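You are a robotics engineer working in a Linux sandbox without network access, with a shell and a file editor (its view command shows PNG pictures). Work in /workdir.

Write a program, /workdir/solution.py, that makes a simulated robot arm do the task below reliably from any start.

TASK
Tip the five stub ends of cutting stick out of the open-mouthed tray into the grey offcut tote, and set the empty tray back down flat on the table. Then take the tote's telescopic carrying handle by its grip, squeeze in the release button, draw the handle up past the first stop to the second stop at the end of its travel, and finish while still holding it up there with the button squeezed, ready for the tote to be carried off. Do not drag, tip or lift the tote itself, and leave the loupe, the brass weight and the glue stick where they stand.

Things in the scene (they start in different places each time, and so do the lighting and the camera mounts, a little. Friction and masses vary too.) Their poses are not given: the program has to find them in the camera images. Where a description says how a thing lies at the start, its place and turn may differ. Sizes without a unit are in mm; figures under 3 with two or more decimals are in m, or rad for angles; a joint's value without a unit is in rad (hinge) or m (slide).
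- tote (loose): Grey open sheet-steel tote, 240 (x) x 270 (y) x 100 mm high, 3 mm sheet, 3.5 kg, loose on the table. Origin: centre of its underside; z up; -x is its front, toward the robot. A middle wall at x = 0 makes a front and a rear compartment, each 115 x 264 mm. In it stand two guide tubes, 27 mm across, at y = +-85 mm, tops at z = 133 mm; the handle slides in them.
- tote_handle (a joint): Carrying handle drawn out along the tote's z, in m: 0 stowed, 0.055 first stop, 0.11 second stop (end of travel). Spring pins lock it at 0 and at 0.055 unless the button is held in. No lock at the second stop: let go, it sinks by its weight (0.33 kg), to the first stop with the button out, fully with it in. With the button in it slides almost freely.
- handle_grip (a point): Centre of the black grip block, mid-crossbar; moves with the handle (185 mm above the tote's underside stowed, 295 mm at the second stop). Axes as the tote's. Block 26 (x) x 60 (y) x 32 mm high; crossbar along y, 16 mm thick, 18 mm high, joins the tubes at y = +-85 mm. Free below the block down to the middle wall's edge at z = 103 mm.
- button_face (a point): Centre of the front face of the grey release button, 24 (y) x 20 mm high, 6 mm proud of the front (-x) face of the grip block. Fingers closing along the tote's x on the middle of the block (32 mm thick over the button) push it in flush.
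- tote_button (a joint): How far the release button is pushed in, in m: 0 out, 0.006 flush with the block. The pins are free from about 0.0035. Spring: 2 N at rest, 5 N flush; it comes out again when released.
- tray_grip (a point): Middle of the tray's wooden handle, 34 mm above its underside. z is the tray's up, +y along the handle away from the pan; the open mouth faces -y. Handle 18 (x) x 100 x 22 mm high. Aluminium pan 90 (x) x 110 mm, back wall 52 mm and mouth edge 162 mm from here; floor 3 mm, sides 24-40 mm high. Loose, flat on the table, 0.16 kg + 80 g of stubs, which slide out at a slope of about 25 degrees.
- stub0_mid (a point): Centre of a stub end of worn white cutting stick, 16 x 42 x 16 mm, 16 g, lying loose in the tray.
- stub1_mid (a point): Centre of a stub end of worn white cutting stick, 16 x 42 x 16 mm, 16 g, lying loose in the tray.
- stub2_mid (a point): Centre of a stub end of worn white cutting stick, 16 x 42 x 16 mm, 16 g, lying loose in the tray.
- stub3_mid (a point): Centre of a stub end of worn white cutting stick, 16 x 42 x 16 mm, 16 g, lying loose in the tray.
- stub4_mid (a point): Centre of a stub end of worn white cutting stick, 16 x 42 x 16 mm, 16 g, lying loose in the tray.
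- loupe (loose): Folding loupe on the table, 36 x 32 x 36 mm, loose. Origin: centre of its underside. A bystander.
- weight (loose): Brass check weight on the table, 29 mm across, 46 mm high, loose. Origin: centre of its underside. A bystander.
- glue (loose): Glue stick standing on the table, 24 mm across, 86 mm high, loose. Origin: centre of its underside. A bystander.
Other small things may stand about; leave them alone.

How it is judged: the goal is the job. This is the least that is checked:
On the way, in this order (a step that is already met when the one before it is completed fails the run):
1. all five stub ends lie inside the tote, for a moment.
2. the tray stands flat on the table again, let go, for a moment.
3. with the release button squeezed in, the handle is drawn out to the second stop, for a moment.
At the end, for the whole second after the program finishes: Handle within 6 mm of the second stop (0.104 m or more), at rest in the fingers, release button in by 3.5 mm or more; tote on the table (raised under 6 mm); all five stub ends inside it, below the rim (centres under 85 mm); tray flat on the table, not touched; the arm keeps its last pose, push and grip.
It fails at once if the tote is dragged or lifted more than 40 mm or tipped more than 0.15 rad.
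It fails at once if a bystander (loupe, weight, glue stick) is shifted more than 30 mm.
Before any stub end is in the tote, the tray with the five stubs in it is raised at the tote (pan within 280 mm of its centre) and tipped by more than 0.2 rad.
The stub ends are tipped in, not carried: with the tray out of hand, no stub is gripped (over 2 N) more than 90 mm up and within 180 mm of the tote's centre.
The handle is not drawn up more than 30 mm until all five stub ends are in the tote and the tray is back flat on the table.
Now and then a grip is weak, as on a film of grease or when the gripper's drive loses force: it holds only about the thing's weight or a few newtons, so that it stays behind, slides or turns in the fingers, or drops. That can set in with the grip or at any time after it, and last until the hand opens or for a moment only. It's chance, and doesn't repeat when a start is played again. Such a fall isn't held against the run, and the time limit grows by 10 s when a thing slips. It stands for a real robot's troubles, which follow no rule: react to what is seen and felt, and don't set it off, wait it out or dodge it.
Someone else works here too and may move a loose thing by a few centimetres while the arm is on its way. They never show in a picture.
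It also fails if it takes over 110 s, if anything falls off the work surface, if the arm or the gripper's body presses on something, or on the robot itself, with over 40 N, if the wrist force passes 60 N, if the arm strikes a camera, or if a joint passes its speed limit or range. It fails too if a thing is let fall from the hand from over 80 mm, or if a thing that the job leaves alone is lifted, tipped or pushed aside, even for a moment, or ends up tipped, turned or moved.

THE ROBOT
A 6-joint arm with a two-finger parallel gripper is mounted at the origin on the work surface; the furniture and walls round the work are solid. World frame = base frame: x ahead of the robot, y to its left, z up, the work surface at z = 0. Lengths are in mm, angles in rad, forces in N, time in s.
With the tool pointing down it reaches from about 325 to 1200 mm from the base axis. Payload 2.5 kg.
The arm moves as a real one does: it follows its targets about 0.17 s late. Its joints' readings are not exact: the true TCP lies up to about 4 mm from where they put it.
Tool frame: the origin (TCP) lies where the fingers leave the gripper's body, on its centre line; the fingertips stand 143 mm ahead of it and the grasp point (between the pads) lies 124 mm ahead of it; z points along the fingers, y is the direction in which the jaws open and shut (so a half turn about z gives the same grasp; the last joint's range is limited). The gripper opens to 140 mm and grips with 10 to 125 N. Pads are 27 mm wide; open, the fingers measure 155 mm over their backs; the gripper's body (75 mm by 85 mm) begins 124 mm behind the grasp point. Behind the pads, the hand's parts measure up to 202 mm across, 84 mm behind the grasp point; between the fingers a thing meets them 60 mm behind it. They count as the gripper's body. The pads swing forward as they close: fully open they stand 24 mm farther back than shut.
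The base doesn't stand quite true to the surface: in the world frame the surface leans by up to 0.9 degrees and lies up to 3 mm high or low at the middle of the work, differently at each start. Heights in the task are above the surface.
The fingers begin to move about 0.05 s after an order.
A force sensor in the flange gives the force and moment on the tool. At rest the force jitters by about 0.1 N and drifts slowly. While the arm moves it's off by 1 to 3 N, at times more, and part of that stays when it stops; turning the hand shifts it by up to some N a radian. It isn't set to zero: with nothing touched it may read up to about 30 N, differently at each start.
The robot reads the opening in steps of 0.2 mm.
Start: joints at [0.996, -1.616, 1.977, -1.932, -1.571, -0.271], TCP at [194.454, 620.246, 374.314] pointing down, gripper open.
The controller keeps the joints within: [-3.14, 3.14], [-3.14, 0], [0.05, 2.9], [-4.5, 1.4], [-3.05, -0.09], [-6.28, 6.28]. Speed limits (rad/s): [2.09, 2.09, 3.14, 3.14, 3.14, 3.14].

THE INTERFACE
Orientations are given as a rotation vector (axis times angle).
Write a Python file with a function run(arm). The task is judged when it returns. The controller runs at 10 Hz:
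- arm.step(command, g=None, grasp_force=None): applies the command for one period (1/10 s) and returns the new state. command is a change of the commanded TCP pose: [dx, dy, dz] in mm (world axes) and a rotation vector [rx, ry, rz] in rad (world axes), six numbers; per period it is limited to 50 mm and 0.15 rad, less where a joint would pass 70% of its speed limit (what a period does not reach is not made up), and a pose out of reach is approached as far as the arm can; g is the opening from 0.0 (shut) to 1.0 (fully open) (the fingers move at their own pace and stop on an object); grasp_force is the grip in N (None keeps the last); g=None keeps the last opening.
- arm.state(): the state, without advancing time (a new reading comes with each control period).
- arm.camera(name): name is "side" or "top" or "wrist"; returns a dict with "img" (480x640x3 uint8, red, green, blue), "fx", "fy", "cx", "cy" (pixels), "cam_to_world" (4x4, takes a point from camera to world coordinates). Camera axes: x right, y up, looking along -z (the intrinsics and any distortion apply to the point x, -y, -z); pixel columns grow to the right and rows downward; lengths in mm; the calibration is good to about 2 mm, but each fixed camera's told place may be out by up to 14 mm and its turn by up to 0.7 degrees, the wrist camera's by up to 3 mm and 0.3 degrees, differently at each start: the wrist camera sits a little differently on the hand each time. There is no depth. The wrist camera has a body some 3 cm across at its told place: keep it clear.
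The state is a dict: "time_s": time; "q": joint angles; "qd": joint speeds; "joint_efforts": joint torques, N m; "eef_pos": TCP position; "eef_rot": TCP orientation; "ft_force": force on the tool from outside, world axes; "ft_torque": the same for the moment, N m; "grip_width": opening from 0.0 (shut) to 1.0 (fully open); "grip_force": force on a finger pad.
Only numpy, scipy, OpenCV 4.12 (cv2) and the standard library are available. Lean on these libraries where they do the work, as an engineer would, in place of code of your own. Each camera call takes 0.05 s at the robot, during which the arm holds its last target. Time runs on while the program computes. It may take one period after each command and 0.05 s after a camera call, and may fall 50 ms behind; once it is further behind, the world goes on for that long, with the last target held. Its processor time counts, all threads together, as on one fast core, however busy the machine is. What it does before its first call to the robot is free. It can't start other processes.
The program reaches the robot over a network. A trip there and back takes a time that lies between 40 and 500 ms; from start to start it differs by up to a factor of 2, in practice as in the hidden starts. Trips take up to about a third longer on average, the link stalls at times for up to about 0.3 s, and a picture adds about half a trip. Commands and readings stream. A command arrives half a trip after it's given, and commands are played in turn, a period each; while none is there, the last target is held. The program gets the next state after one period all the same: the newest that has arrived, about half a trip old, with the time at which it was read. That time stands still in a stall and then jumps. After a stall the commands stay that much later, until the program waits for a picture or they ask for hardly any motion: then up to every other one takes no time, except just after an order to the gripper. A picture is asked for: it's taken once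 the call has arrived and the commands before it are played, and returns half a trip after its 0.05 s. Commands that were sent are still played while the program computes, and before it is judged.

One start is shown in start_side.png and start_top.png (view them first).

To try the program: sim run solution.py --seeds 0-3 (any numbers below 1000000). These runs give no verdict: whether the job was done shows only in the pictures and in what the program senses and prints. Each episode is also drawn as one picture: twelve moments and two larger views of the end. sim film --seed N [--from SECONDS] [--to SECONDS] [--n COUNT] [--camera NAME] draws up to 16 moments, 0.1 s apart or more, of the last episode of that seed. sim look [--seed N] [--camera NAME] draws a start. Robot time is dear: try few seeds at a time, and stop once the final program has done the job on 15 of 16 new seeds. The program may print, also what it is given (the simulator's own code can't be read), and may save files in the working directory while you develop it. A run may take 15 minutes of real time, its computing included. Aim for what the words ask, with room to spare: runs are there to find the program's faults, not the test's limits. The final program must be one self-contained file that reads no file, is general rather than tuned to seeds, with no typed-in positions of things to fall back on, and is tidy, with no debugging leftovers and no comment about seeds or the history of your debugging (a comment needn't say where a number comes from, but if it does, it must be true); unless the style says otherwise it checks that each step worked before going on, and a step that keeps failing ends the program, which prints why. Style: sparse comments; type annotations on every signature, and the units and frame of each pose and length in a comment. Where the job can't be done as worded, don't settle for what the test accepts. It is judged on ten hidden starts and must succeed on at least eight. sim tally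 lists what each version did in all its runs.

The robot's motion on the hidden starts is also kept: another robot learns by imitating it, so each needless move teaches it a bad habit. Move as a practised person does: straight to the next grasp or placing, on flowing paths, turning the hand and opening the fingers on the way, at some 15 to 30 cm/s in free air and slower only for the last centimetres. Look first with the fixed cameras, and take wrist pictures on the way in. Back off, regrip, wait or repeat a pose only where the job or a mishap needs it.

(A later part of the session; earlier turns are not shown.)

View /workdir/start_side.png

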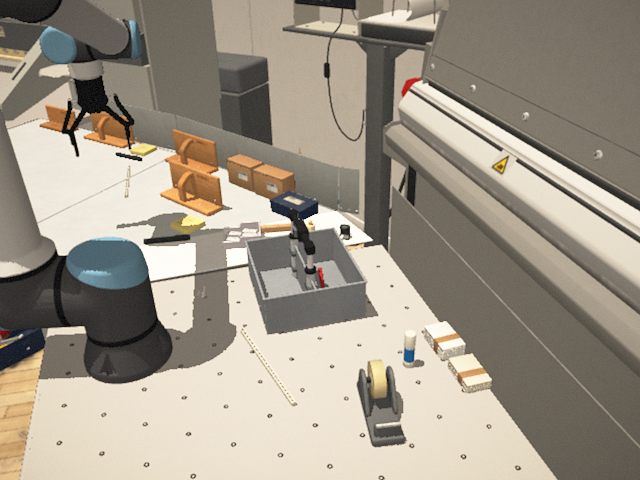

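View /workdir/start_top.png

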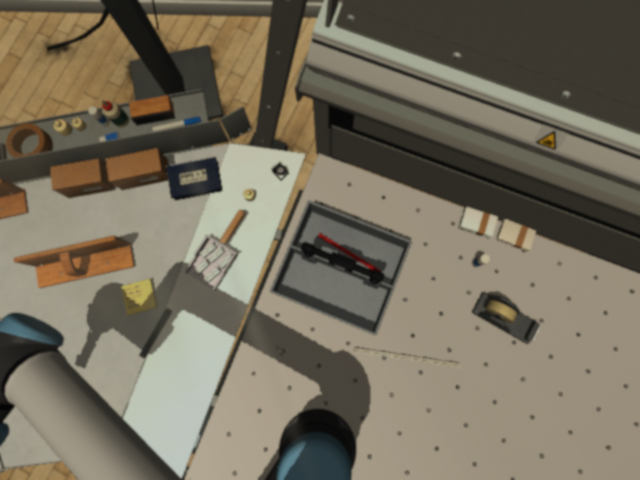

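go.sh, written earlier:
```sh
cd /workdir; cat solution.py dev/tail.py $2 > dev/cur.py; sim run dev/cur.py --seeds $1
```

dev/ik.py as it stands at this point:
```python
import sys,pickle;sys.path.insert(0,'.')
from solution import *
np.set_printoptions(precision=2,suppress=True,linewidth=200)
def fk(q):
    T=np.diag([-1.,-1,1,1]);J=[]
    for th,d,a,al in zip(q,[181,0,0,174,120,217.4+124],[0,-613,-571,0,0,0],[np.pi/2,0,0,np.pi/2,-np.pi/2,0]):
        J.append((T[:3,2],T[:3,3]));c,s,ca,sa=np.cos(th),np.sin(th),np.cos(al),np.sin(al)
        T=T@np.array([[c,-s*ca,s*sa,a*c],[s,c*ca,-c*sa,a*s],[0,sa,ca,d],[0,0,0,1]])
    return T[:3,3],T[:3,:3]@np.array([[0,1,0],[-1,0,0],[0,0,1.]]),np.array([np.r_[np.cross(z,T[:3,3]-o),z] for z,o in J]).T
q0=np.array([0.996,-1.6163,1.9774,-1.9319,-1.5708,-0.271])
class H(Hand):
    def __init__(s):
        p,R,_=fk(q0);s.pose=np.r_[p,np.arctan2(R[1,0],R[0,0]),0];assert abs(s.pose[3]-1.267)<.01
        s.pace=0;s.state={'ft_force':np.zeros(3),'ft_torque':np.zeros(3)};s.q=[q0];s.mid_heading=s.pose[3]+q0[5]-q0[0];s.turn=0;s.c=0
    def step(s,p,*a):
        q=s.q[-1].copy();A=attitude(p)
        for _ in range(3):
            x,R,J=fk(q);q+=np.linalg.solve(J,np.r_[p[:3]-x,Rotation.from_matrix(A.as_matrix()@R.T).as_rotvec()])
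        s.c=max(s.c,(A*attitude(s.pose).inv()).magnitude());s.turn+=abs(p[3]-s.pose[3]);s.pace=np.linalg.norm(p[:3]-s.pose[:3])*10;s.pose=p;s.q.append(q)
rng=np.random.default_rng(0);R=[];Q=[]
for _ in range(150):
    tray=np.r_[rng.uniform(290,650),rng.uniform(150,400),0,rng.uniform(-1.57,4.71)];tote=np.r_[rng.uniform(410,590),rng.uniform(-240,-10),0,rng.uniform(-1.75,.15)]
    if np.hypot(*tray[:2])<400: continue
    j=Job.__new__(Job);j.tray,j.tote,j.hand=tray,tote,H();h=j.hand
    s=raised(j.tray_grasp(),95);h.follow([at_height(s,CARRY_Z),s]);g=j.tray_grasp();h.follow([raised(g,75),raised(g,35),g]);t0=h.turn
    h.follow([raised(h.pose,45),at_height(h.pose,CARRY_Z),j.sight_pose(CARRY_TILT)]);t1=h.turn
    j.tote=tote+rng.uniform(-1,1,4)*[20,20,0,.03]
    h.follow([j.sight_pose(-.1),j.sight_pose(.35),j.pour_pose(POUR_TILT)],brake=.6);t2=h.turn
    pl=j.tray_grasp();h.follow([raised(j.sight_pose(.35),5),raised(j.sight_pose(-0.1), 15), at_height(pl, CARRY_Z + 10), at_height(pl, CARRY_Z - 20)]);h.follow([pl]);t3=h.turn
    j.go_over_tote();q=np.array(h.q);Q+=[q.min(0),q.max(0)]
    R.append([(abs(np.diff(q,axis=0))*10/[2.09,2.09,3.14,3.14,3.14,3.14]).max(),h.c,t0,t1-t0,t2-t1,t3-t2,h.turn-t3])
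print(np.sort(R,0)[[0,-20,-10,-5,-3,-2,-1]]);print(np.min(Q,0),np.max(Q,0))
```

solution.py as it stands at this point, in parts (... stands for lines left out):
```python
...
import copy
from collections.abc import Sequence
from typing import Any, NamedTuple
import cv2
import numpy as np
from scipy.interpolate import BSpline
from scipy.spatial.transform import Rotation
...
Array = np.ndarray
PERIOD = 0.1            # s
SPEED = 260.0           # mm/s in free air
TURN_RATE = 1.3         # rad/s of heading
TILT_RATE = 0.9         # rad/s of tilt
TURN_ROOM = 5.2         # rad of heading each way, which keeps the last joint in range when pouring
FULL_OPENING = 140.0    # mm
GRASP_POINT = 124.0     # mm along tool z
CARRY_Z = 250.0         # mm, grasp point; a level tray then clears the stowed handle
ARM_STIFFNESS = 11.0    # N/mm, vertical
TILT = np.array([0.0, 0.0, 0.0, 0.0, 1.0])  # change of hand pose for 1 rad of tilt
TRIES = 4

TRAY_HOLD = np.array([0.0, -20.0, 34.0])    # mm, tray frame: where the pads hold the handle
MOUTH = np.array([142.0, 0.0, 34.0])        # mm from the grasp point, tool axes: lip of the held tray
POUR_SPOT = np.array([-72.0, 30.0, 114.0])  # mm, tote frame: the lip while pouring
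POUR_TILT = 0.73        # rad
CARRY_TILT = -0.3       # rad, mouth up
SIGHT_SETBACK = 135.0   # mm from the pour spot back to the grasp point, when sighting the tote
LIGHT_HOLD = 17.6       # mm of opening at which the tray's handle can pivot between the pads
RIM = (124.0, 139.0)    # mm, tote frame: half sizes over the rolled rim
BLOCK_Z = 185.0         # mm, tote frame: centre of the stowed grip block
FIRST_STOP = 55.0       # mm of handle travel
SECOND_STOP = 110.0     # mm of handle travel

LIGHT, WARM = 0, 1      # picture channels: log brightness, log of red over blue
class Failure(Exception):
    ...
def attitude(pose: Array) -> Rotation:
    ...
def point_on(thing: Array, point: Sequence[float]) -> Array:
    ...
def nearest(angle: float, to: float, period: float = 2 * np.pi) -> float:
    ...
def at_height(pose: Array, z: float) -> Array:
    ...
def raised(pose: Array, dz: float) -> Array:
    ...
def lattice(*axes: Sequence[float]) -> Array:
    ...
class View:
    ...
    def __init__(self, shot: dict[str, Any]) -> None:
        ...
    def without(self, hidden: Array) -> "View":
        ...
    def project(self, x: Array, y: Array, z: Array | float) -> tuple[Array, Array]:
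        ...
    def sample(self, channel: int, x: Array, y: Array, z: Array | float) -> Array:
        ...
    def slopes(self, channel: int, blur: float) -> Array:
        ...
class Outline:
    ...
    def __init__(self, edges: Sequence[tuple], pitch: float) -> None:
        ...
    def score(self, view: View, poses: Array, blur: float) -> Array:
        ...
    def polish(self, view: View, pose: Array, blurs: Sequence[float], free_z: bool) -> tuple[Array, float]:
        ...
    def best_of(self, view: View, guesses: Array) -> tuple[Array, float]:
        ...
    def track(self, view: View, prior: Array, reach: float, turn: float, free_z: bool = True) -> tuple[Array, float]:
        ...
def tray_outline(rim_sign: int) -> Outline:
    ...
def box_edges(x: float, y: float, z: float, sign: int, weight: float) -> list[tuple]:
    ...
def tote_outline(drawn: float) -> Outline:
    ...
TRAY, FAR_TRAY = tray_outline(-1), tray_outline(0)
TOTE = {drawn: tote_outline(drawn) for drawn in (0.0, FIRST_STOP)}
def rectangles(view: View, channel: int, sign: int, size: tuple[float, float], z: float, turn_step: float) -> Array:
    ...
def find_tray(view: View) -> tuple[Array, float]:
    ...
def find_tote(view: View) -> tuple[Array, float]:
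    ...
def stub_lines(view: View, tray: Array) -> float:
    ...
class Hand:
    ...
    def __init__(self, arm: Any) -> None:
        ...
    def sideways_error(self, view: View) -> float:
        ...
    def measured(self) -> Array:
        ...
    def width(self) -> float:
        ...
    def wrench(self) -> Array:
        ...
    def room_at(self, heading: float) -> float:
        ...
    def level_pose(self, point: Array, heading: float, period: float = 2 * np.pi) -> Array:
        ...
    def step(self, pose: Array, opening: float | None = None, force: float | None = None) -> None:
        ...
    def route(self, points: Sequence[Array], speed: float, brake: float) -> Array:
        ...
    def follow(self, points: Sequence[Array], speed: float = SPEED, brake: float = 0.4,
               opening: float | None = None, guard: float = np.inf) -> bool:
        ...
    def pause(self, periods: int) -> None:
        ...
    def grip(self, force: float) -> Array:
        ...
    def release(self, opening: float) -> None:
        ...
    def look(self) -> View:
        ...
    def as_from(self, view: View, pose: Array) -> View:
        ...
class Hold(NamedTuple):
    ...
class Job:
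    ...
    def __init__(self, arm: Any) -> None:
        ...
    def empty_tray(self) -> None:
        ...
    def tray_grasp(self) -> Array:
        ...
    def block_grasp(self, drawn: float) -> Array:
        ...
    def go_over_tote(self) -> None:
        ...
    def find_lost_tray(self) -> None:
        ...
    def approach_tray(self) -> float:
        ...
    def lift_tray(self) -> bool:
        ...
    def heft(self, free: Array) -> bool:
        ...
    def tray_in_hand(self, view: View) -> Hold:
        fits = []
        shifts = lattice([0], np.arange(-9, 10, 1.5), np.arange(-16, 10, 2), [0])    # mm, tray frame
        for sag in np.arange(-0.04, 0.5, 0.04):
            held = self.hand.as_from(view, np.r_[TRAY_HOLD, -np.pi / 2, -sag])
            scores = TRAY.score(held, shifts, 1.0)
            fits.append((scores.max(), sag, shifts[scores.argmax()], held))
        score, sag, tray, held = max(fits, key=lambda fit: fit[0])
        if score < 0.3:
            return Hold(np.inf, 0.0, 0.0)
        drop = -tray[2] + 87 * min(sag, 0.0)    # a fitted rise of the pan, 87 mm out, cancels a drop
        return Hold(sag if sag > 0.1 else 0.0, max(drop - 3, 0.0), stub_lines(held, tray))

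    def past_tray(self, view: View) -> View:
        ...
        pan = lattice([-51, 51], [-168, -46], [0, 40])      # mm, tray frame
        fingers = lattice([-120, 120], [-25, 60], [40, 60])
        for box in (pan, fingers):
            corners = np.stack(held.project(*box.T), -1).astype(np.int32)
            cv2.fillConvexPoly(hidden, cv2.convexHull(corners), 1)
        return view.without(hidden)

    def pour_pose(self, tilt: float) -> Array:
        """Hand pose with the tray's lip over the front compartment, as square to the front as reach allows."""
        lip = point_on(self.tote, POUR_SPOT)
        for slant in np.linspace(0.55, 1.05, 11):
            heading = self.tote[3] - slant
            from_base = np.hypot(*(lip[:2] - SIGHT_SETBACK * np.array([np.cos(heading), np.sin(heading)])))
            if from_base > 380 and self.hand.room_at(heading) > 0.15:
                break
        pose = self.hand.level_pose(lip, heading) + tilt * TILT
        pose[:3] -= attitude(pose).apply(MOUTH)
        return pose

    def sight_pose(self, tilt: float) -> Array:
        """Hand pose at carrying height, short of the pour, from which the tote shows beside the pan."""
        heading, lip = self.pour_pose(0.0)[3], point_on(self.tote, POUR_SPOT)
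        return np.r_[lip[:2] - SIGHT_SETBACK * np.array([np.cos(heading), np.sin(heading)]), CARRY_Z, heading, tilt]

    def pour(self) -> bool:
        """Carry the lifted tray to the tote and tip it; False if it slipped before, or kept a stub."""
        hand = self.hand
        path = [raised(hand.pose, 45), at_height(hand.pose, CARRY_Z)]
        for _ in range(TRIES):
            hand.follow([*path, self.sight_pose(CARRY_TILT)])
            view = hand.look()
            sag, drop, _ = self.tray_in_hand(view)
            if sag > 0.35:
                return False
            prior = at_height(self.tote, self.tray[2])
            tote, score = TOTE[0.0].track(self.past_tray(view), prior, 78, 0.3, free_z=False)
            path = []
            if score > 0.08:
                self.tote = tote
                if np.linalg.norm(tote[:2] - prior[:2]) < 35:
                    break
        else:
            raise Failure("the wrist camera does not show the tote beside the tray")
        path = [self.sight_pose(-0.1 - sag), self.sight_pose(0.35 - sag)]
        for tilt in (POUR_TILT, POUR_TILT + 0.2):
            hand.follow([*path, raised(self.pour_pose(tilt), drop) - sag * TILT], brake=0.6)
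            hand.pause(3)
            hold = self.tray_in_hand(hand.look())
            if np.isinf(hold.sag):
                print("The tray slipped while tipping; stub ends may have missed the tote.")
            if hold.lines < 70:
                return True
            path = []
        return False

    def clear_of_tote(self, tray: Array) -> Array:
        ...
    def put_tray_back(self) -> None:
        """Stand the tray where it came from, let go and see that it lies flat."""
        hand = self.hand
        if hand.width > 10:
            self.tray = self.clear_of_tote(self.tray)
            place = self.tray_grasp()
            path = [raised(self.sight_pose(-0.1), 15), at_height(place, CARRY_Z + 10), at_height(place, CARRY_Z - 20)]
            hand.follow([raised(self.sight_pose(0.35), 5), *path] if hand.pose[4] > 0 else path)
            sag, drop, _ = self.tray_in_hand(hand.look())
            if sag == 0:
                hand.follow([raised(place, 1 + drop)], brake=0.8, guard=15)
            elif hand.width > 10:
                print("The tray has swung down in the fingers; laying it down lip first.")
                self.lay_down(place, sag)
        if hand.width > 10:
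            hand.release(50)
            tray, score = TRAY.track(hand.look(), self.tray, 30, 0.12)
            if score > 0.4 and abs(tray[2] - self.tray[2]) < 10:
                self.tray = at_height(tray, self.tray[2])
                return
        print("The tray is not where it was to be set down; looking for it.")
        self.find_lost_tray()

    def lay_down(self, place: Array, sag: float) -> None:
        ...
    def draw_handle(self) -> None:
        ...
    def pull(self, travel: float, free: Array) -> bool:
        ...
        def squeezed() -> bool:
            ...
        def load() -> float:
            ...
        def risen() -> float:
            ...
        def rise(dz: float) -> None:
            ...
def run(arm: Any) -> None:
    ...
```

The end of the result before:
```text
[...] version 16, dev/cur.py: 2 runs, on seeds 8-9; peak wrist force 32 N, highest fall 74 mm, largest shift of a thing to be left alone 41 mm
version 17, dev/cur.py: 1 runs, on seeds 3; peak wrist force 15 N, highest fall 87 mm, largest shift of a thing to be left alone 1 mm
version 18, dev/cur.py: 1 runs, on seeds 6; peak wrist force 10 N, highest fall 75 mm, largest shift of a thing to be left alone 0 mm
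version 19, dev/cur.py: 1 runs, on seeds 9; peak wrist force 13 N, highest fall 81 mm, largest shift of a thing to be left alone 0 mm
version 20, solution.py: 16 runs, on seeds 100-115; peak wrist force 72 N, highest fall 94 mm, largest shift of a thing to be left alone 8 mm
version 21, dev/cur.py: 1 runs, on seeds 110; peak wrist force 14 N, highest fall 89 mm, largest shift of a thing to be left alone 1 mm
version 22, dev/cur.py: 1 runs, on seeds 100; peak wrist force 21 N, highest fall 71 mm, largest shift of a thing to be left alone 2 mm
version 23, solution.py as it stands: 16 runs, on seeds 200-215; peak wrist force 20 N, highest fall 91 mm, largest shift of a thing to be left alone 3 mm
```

```bash
cd /workdir && sed -n 250,416p solution.py; cat dev/tail.py; cat dev/hook.py
```

```text
    plan = view.sample(LIGHT, tray[0] + c * a - s * b, tray[1] + s * a + c * b, tray[2] + 17)
    lines = cv2.morphologyEx(plan, cv2.MORPH_BLACKHAT, np.ones((5, 5), np.uint8))[3:-3, 3:-3] > 0.08
    _, _, width, height, area = cv2.connectedComponentsWithStats(lines.astype(np.uint8))[2][1:].T
    return float(area[np.hypot(width, height) > 40].sum() * 0.25)


# ---------------------------------------------------------------- the arm

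class Hand:
    """The arm, driven by hand poses."""

    def __init__(self, arm: Any) -> None:
        self.arm = arm
        self.state = arm.state()
        self.pose = np.zeros(5)
        self.pose = self.measured()  # last commanded hand pose
        self.pace = 0.0              # mm/s of the last command
        q = self.state["q"]
        self.mid_heading = self.pose[3] + q[5] - q[0]   # heading with the first and last joints at zero
        view, tool = View(arm.camera("wrist")), attitude(self.pose).as_matrix()
        self.camera_rot = tool.T @ view.rot                     # tool axes
        self.camera_pos = tool.T @ (view.pos - self.pose[:3])   # mm from the grasp point, tool axes
        self.camera_error = self.sideways_error(view)           # mm along tool y, true less told
        self.camera_pos[1] += self.camera_error

    def sideways_error(self, view: View) -> float:
        """The wrist camera's offset along the jaws (mm), from where it shows the two open pads."""
        offsets = np.arange(-7, 7.01, 0.1)
        y, x = np.meshgrid(offsets, np.arange(-8, 11, 2.0))
        edges = []
        for side in (-1, 1):
            # the pad's tip, mm from the grasp point in tool axes
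            pad = np.stack([x, y + side * self.width / 2, np.full_like(y, -5.0)], -1)
            light = view.sample(LIGHT, *np.moveaxis(self.pose[:3] + pad @ attitude(self.pose).as_matrix().T, -1, 0))
            darkening = np.maximum(-side * np.gradient(np.exp(light).mean(0)), 0) ** 3
            edges.append(offsets @ darkening / (darkening.sum() + 1e-12))
        return -float(np.mean(edges)) if abs(edges[1] - edges[0]) < 4 else 0.0

    def measured(self) -> Array:
        """The hand pose of the newest reading."""
        rot = Rotation.from_rotvec(self.state["eef_rot"])
        heading, tilt, _ = rot.as_euler("ZYX")
        return np.r_[self.state["eef_pos"] + rot.apply([0, 0, GRASP_POINT]), nearest(heading, self.pose[3]), tilt]

    @property
    def width(self) -> float:
        """Opening, mm."""
        return self.state["grip_width"] * FULL_OPENING

    @property
    def wrench(self) -> Array:
        """Force (N) and moment (N m) on the tool, world axes, not zeroed."""
        return np.r_[self.state["ft_force"], self.state["ft_torque"]]

    def room_at(self, heading: float) -> float:
        """How much farther (rad) the hand may be wound, from the nearest equivalent of a heading."""
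        return TURN_ROOM - abs(nearest(heading, self.pose[3]) - self.mid_heading)

    def level_pose(self, point: Array, heading: float, period: float = 2 * np.pi) -> Array:
        """Upright hand pose at a point (mm), at the equivalent heading that takes the least turn."""
        heading = nearest(heading, self.pose[3], period)
        if self.room_at(heading) < 0 and abs(heading - self.pose[3]) > 0.5:
            heading -= period * np.sign(heading - self.mid_heading)
        return np.r_[point, heading, 0.0]

    def step(self, pose: Array, opening: float | None = None, force: float | None = None) -> None:
        """Command a hand pose, and perhaps an opening (mm) and grip (N), for one period."""
        old, new = attitude(self.pose), attitude(pose)
        shift = pose[:3] - self.pose[:3] - new.apply([0, 0, GRASP_POINT]) + old.apply([0, 0, GRASP_POINT])
        self.state = self.arm.step(np.r_[shift, (new * old.inv()).as_rotvec()],
                                   None if opening is None else opening / FULL_OPENING, force)
        self.pace = np.linalg.norm(pose[:3] - self.pose[:3]) / PERIOD
        self.pose = np.array(pose)

    def route(self, points: Sequence[Array], speed: float, brake: float) -> Array:
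        """One hand pose per period on a sweep to the last of the points that rounds the others off.

        brake is the time (s) taken to slow down from full speed (mm/s).
        """
        control = np.array([self.pose, *points])
        degree = min(2, len(points))
        knots = np.r_[[0] * degree, np.linspace(0, 1, len(control) - degree + 1), [1] * degree]
        path = BSpline(knots, control, degree)(np.linspace(0, 1, 400))
        rates = np.abs(np.diff(path, axis=0)) / [speed, speed, speed, TURN_RATE, TILT_RATE]
        cost = np.linalg.norm([np.linalg.norm(rates[:, :3], axis=1), np.hypot(*rates[:, 3:].T)], 4, axis=0) + 1e-9
        done = np.cumsum(cost) - cost / 2
        share = np.minimum(np.sqrt((self.pace / speed) ** 2 + 2 * done / 0.4), np.sqrt(2 * (cost.sum() - done) / brake))
        times = np.r_[0, np.cumsum(cost / np.minimum(share, 1))]
        ticks = np.linspace(0, times[-1], int(times[-1] / PERIOD) + 2)[1:]
        return np.stack([np.interp(ticks, times, column) for column in path.T], -1)

    def follow(self, points: Sequence[Array], speed: float = SPEED, brake: float = 0.4,
               opening: float | None = None, guard: float = np.inf) -> bool:
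        """Sweep through hand poses; stop and return False if pushed up by more than guard (N)."""
        free = self.wrench[2]
        for k, pose in enumerate(self.route(points, speed, brake)):
            self.step(pose, None if k else opening)
            if self.wrench[2] - free > guard:
                self.step(raised(self.pose, np.clip(self.measured()[2] - self.pose[2], 0, 45)))
                self.pace = 0.0
                return False
        self.pace = 0.0
        return True

    def pause(self, periods: int) -> None:
        for _ in range(periods):
            self.step(self.pose)

    def grip(self, force: float) -> Array:
        """Let the hand settle and shut the fingers; returns the wrench from just before they moved."""
        self.pause(3)
        free, widths = self.wrench, [self.width]
        self.step(self.pose, 0.0, force)
        while len(widths) < 20:
            widths.append(self.width)
            if self.width > widths[0] - 3:
                free = (free + 3 * self.wrench) / 4
            elif self.state["grip_force"] > 0.8 * force or np.ptp(widths[-5:]) < 0.5:
                break
            self.step(self.pose)
        return free

    def release(self, opening: float) -> None:
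        """Let the hand settle and open the fingers (mm)."""
        self.pause(3)
        self.step(self.pose, opening)

    def look(self) -> View:
        """A wrist picture, with the camera's place corrected."""
        view = View(self.arm.camera("wrist"))
        self.state = self.arm.state()
        if np.abs(self.state["qd"]).max() < 0.015 and np.linalg.norm((self.measured() - self.pose)[:3]) > 4:
            self.pose = self.measured()     # the controller cut a command short
        view.pos = view.pos + self.camera_error * view.rot @ self.camera_rot[1]
        return view

    def as_from(self, view: View, pose: Array) -> View:
        """A wrist picture as if taken at another hand pose."""
        moved, tool = copy.copy(view), attitude(pose).as_matrix()
        moved.rot, moved.pos = tool @ self.camera_rot, pose[:3] + tool @ self.camera_pos
        return moved


# ---------------------------------------------------------------- the job

class Hold(NamedTuple):
    """How the tray sits in the fingers."""
    sag: float      # rad by which the pan has swung down; inf if the tray is out of place altogether
    drop: float     # mm along tool z by which it has clearly slid down
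    lines: float    # mm2 of stub lines in the pan


class Job:
    """The steps of the task, with the latest poses of the tray and the tote."""

    def __init__(self, arm: Any) -> None:
        self.arm = arm
        top = View(arm.camera("top"))
        self.hand = Hand(arm)
        (self.tray, tray_score), (self.tote, tote_score) = find_tray(top), find_tote(top)
        if tray_score < 0.35 or tote_score < 0.3:
            raise Failure("the top camera does not show the tray and the tote")
        # The outline fits either way round: the front is the side toward the robot and the tray.
        rearward = self.tote[:2] - self.tray[:2] / 2
        self.tote[3] = nearest(self.tote[3], np.arctan2(rearward[1], rearward[0]), np.pi)

    def empty_tray(self) -> None:

_run=run
def run(arm):
    import pickle,os,glob
    np.set_printoptions(precision=2,suppress=True,linewidth=200)
    class W:
        def __init__(s): s.log=[];s.pics=[]
        def state(s): return arm.state()
        def step(s,c,g=None,f=None):
            if 'HOOK' in globals(): c,g,f=HOOK(s,c,g,f)
            r=arm.step(c,g,f);s.log.append((np.array(c),g,f,r));return r
        def camera(s,n):
            r=arm.camera(n);s.pics.append((n,r,arm.state(),len(s.log)));return r
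    w=W()
    try:_run(w)
    finally:
        k=len(glob.glob('/workdir/data/run_*'));pickle.dump((w.log,w.pics),open('/workdir/data/run_%03d.pkl'%k,'wb'));print('saved',k)

H={'closes':0,'n':0,'pics':0,'since':0,'on':False}
def HOOK(w,c,g,f):
    # MODE=(pictures so far, steps after that picture, duration, opening mm)
    if len(w.pics)!=H['pics']: H['pics']=len(w.pics);H['since']=0
    H['since']+=1
    if g==0.0: H['closes']+=1;H['n']=0
    H['n']+=1
    kind,a,b,dur,mm=MODE
    if not H.get('done') and ((kind=='pic' and H['pics']==a and H['since']==b) or (kind=='close' and H['closes']==a and H['n']==b)):
        H['done']=True;H['left']=dur;print('HOOK weak');return c,mm/140,f
    if H.get('left',0)>0:
        H['left']-=1
        if g: H['left']=0
        elif g==0.0: return c,mm/140,f
        elif H['left']==0: return c,0.0,f
    return c,g,f
```

```bash
cd /workdir && python3 - <<'E'
s=open('solution.py').read()
def R(a,b):
    global s
    assert s.count(a)==1,a
    s=s.replace(a,b)
R('''POUR_SPOT = np.array([-72.0, 30.0, 114.0])  # mm, tote frame: the lip while pouring
POUR_TILT = 0.73        # rad
''','''POUR_SPOT = np.array([-62.0, 15.0, 0.0])    # mm, tote frame: under the lip while pouring
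# The lip dips below the rim, to keep the stubs' fall short: mm short of the pour spot, mm above it, rad of tilt.
POUR_PATH = ((25.0, 160.0, 0.15), (3.0, 112.0, 0.42), (0.0, 94.0, 0.73))
STEEP_POUR = (0.0, 94.0, 0.93)
''')
R('SIGHT_SETBACK = 135.0','SIGHT_SETBACK = 145.0')
R('''        drop = -tray[2] + 87 * min(sag, 0.0)    # a fitted rise of the pan, 87 mm out, cancels a drop
        return Hold(sag if sag > 0.1 else 0.0, max(drop - 3, 0.0), stub_lines(held, tray))
''','''        slight = sag if sag < 0.1 else 0.0      # looks the same as a drop of the pan's middle, 87 mm out
        return Hold(sag - slight, max(87 * slight - tray[2] - 3, 0.0), stub_lines(held, tray))
''')
a=s.index('    def pour_pose(');b=s.index('    def pour(self)')
s=s[:a]+'''    def sight_pose(self, tilt: float) -> Array:
        """Hand pose at carrying height, short of the pour spot, as square to the tote's front as reach allows."""
        spot = point_on(self.tote, POUR_SPOT)
        for heading in self.tote[3] - np.linspace(0.55, 1.05, 11):
            point = spot[:2] - SIGHT_SETBACK * np.array([np.cos(heading), np.sin(heading)])
            if np.hypot(*point) > 375 and self.hand.room_at(heading) > 0.15:
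                break
        return self.hand.level_pose(np.r_[point, CARRY_Z], heading) + tilt * TILT

    def pour_pose(self, short: float, height: float, tilt: float, hold: Hold) -> Array:
        """Hand pose with the tray so tilted and its lip so far short of and above the pour spot (mm)."""
        pose = self.sight_pose(tilt)
        lip = point_on(self.tote, POUR_SPOT) + [-short * np.cos(pose[3]), -short * np.sin(pose[3]), height]
        pose[:3] = lip - attitude(pose).apply(MOUTH + [0, 0, hold.drop])
        return pose - hold.sag * TILT

'''+s[b:]
R('''            sag, drop, _ = self.tray_in_hand(view)
            if sag > 0.35:
''','''            hold = self.tray_in_hand(view)
            if hold.sag > 0.35:
''')
R('''        path = [self.sight_pose(-0.1 - sag), self.sight_pose(0.35 - sag)]
        for tilt in (POUR_TILT, POUR_TILT + 0.2):
            hand.follow([*path, raised(self.pour_pose(tilt), drop) - sag * TILT], brake=0.6)
            hand.pause(3)
            hold = self.tray_in_hand(hand.look())
            if np.isinf(hold.sag):
                print("The tray slipped while tipping; stub ends may have missed the tote.")
            if hold.lines < 70:
                return True
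            path = []
        return False
''','''        tip = [self.sight_pose(-0.1 - hold.sag)] + [self.pour_pose(*lip, hold) for lip in POUR_PATH]
        for path in (tip, [self.pour_pose(*STEEP_POUR, hold)]):
            hand.follow(path, brake=0.6)
            hand.pause(3)
            tipped = self.tray_in_hand(hand.look())
            if np.isinf(tipped.sag):
                print("The tray slipped while tipping; stub ends may have missed the tote.")
            if tipped.lines < 70:
                return True
        return False
''')
open('solution.py','w').write(s)
s=open('dev/ik.py').read()
R("h.follow([j.sight_pose(-.1),j.sight_pose(.35),j.pour_pose(POUR_TILT)],brake=.6)","h.follow([j.sight_pose(-.1)]+[j.pour_pose(*l,Hold(0,0,0)) for l in POUR_PATH],brake=.6)")
open('dev/ik.py','w').write(s)
E
cat > dev/dip2.py <<'E'
exec(open('dev/dip.py').read().split('def pose')[0])
def clear(tr,sag):
    d=[]
    for p in tr:
        Q=p[:3]+attitude(p+sag*TILT).apply(P)
        d.append([box(Q,[-121,0,50],[0,136,50])-3,box(Q,[0,136,50],[121,0,50])-3,box(Q,[0,0,50],[0,136,50])-3,min(box(Q,[0,85,148],[14,14,48]),box(Q,[0,85,60],[16,28,45])),min(box(Q,[0,0,185],[13,30,16]),box(Q,[-16,0,185],[3,12,10]),box(Q,[0,0,185],[8,98,9]))])
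    return np.min(d,0)
for a in (.55,.8,1.05):
  for sag in (0,.12,.32):
    j=Job.__new__(Job);j.tote=np.zeros(4)
    j.sight_pose=lambda t:np.r_[POUR_SPOT[0]-SIGHT_SETBACK*np.cos(a),POUR_SPOT[1]+SIGHT_SETBACK*np.sin(a),250,-a,t]
    h=Hold(sag,0,0);pp=[j.pour_pose(*l,h) for l in POUR_PATH]
    i=H(j.sight_pose(-.3)).route([j.sight_pose(-.1-sag)]+pp,SPEED,.6)
    st=H(pp[-1]).route([j.pour_pose(*STEEP_POUR,h)],SPEED,.6)
    far=np.array([-150,400,260,-a+1,0])
    o=H(pp[-1]).route([raised(j.sight_pose(.35),5),raised(j.sight_pose(-.1),15),far,raised(far,-30)],SPEED,.4)
    print(a,sag,'in',clear(i,sag),len(i),'steep',clear(st,sag),'out',clear(o,sag))
E
python3 dev/dip2.py; python3 dev/ik.py
```

```text
0.55 0 in [19. 62. 22. 15. 37.] 17 steep [19. 66. 17. 14. 31.] out [20. 66. 24. 15. 27.]
0.55 0.12 in [19. 62. 22. 15. 36.] 15 steep [19. 66. 17. 14. 31.] out [19. 66. 25. 16. 34.]
0.55 0.32 in [19. 62. 22. 15. 37.] 15 steep [19. 66. 17. 14. 31.] out [18. 65. 25. 16. 38.]
0.8 0 in [14. 57. 16. 15. 27.] 17 steep [15. 64. 12. 15. 23.] out [16. 64. 19. 16. 19.]
0.8 0.12 in [14. 57. 16. 15. 27.] 15 steep [15. 64. 12. 15. 23.] out [15. 64. 19. 16. 24.]
0.8 0.32 in [14. 57. 16. 15. 27.] 15 steep [15. 64. 12. 15. 23.] out [14. 62. 20. 15. 25.]
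1.05 0 in [12. 55. 14. 16. 18.] 17 steep [12. 64. 10. 16. 12.] out [13. 64. 15. 16.  8.]
1.05 0.12 in [12. 55. 14. 16. 18.] 15 steep [12. 64. 10. 16. 12.] out [12. 64. 15. 16. 16.]
1.05 0.32 in [12. 55. 14. 16. 18.] 15 steep [12. 64. 10. 16. 12.] out [11. 63. 16.  8. 14.]
[[0.3  0.09 0.02 0.05 0.   0.06 0.02]
 [0.55 0.13 2.48 2.73 0.03 2.68 1.36]
 [0.58 0.13 2.8  3.   0.05 2.93 1.44]
 [0.6  0.13 2.99 3.3  0.13 3.   1.48]
 [0.61 0.13 3.04 4.47 0.14 3.05 1.51]
 [0.64 0.13 3.07 4.83 0.15 3.06 1.52]
 [0.65 0.13 3.09 5.05 0.52 3.1  1.54]]
[-1.08 -2.6   1.78 -2.39 -1.87 -6.06] [ 1.   -1.22  2.64 -1.23 -0.84  4.35]
```

```bash
cd /workdir && cat > dev/dip3.py <<'E'
exec(open('dev/dip2.py').read().split('for a in')[0])
for (t,dz,t2,dz2) in ((.35,5,-.1,15),(.3,-10,-.1,15),(.25,-15,-.15,15),(.3,-10,-.25,15),(.2,-15,-.25,15)):
 print(t,dz,t2,dz2)
 for a in (.55,1.05):
  for sag in (0,.32):
    j=Job.__new__(Job);j.tote=np.zeros(4)
    j.sight_pose=lambda t:np.r_[POUR_SPOT[0]-SIGHT_SETBACK*np.cos(a),POUR_SPOT[1]+SIGHT_SETBACK*np.sin(a),250,-a,t]
    h=Hold(sag,0,0);pp=[j.pour_pose(*l,h) for l in POUR_PATH];r=[]
    for far in (np.array([-150,400,260,-a+dh,0]) for dh in (-3,0,1,3)):
      o=H(pp[-1]).route([raised(j.sight_pose(t),dz),raised(j.sight_pose(t2),dz2),far,raised(far,-30)],SPEED,.4);r.append(clear(o,sag))
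    print('  ',a,sag,np.min(r,0),len(o))
E
python3 dev/dip3.py
```

```text
0.35 5 -0.1 15
   0.55 0 [20. 66. 24. 15. 27.] 35
   0.55 0.32 [18. 65. 25. 16. 37.] 33
   1.05 0 [13. 64. 15. 16.  8.] 35
   1.05 0.32 [11. 63. 16.  3.  6.] 33
0.3 -10 -0.1 15
   0.55 0 [19. 66. 23. 15. 27.] 35
   0.55 0.32 [17. 64. 25. 16. 36.] 33
   1.05 0 [12. 64. 14. 16.  9.] 35
   1.05 0.32 [11. 60. 15.  1.  7.] 32
0.25 -15 -0.15 15
   0.55 0 [19. 66. 23. 15. 24.] 36
   0.55 0.32 [18. 64. 25. 16. 35.] 33
   1.05 0 [12. 64. 14. 16.  6.] 36
   1.05 0.32 [11. 60. 15.  2.  6.] 33
0.3 -10 -0.25 15
   0.55 0 [19. 66. 23. 15. 26.] 37
   0.55 0.32 [17. 64. 25. 16. 35.] 34
   1.05 0 [12. 64. 14. 16.  7.] 36
   1.05 0.32 [11. 61. 15.  4.  8.] 34
0.2 -15 -0.25 15
   0.55 0 [20. 66. 23. 15. 22.] 37
   0.55 0.32 [19. 65. 24. 16. 35.] 34
   1.05 0 [12. 64. 14. 16.  3.] 37
   1.05 0.32 [12. 62. 15.  3. 10.] 34
```

```bash
cd /workdir && sed -i 's/^for (t,dz,t2,dz2) in .*/for (t,dz,t2,dz2) in ((.45,15,-.1,30),(.5,25,-.1,30),(.45,25,-.1,20),(.5,30,0,30),(.5,20,0,40)):/' dev/dip3.py && python3 dev/dip3.py
```

```text
0.45 15 -0.1 30
   0.55 0 [20. 66. 25. 16. 31.] 35
   0.55 0.32 [17. 64. 25. 16. 41.] 34
   1.05 0 [13. 64. 15. 16. 14.] 35
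   1.05 0.32 [11. 63. 16.  6. 13.] 33
0.5 25 -0.1 30
   0.55 0 [20. 66. 25. 16. 32.] 35
   0.55 0.32 [17. 65. 25. 16. 42.] 34
   1.05 0 [13. 65. 15. 16. 13.] 35
   1.05 0.32 [11. 63. 16.  9. 13.] 34
0.45 25 -0.1 20
   0.55 0 [20. 66. 25. 16. 30.] 35
   0.55 0.32 [19. 65. 25. 16. 39.] 34
   1.05 0 [13. 65. 15. 16. 11.] 35
   1.05 0.32 [12. 64. 16.  6. 11.] 33
0.5 30 0 30
   0.55 0 [20. 66. 25. 16. 32.] 35
   0.55 0.32 [18. 65. 25. 16. 43.] 33
   1.05 0 [13. 65. 15. 16. 13.] 34
   1.05 0.32 [11. 64. 16.  6. 12.] 33
0.5 20 0 40
   0.55 0 [20. 66. 25. 16. 33.] 35
   0.55 0.32 [16. 64. 25. 16. 45.] 33
   1.05 0 [12. 64. 15. 16. 14.] 34
   1.05 0.32 [10. 62. 16. 11. 16.] 33
```

```bash
cd /workdir && python3 - <<'E'
s=open('solution.py').read()
s=s.replace("path = [raised(self.sight_pose(-0.1), 15), at","path = [raised(self.sight_pose(-0.1), 30), at").replace("raised(self.sight_pose(0.35), 5), *path","raised(self.sight_pose(0.5), 20), *path")
open('solution.py','w').write(s)
s=open('dev/ik.py').read()
s=s.replace("raised(j.sight_pose(.35),5),raised(j.sight_pose(-0.1), 15)","raised(j.sight_pose(.5),20),raised(j.sight_pose(-0.1), 30)")
open('dev/ik.py','w').write(s)
E
python3 dev/ik.py; awk 'length>120' solution.py; sh dev/go.sh 200-203; sim tally | tail -1
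```

```text
[[0.31 0.09 0.02 0.05 0.   0.06 0.02]
 [0.55 0.13 2.48 2.73 0.03 2.68 1.36]
 [0.58 0.13 2.8  3.   0.05 2.93 1.44]
 [0.61 0.13 2.99 3.3  0.13 3.   1.48]
 [0.62 0.13 3.04 4.47 0.14 3.05 1.51]
 [0.63 0.13 3.07 4.83 0.15 3.06 1.52]
 [0.67 0.13 3.09 5.05 0.52 3.1  1.54]]
[-1.08 -2.6   1.78 -2.39 -1.87 -6.06] [ 1.   -1.22  2.64 -1.22 -0.84  4.35]
seed 200: ran (24.8 s, 0.32 s of it while the program computed)
  peaks (forces smoothed over 0.04 s; joint_speed as a share of its limit): {'wrist_N': 20.41, 'joint_speed': 0.38}
  printed:
    Done: tray emptied and set down, handle held at the second stop.
    saved 37
seed 201: ran (32.22 s, 0.33 s of it while the program computed)
  peaks (forces smoothed over 0.04 s; joint_speed as a share of its limit): {'wrist_N': 13.09, 'joint_speed': 0.52}
  printed:
    The tray is not emptied yet; taking it again.
    Done: tray emptied and set down, handle held at the second stop.
    saved 39
seed 202: ran (25.59 s, 0.29 s of it while the program computed)
  peaks (forces smoothed over 0.04 s; joint_speed as a share of its limit): {'wrist_N': 13.26, 'joint_speed': 0.5}
  printed:
    Done: tray emptied and set down, handle held at the second stop.
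    saved 36
seed 203: ran (28.19 s, 0.31 s of it while the program computed)
  peaks (forces smoothed over 0.04 s; joint_speed as a share of its limit): {'wrist_N': 20.72, 'joint_speed': 0.47}
  printed:
    Done: tray emptied and set down, handle held at the second stop.
    saved 38
seed 200 drawn, picture: /workdir/pics/film_75_200.png
seed 201 drawn, picture: /workdir/pics/film_75_201.png
seed 202 drawn, picture: /workdir/pics/film_75_202.png
seed 203 drawn, picture: /workdir/pics/film_75_203.png
4 run
The program as it stands hasn't run.
```

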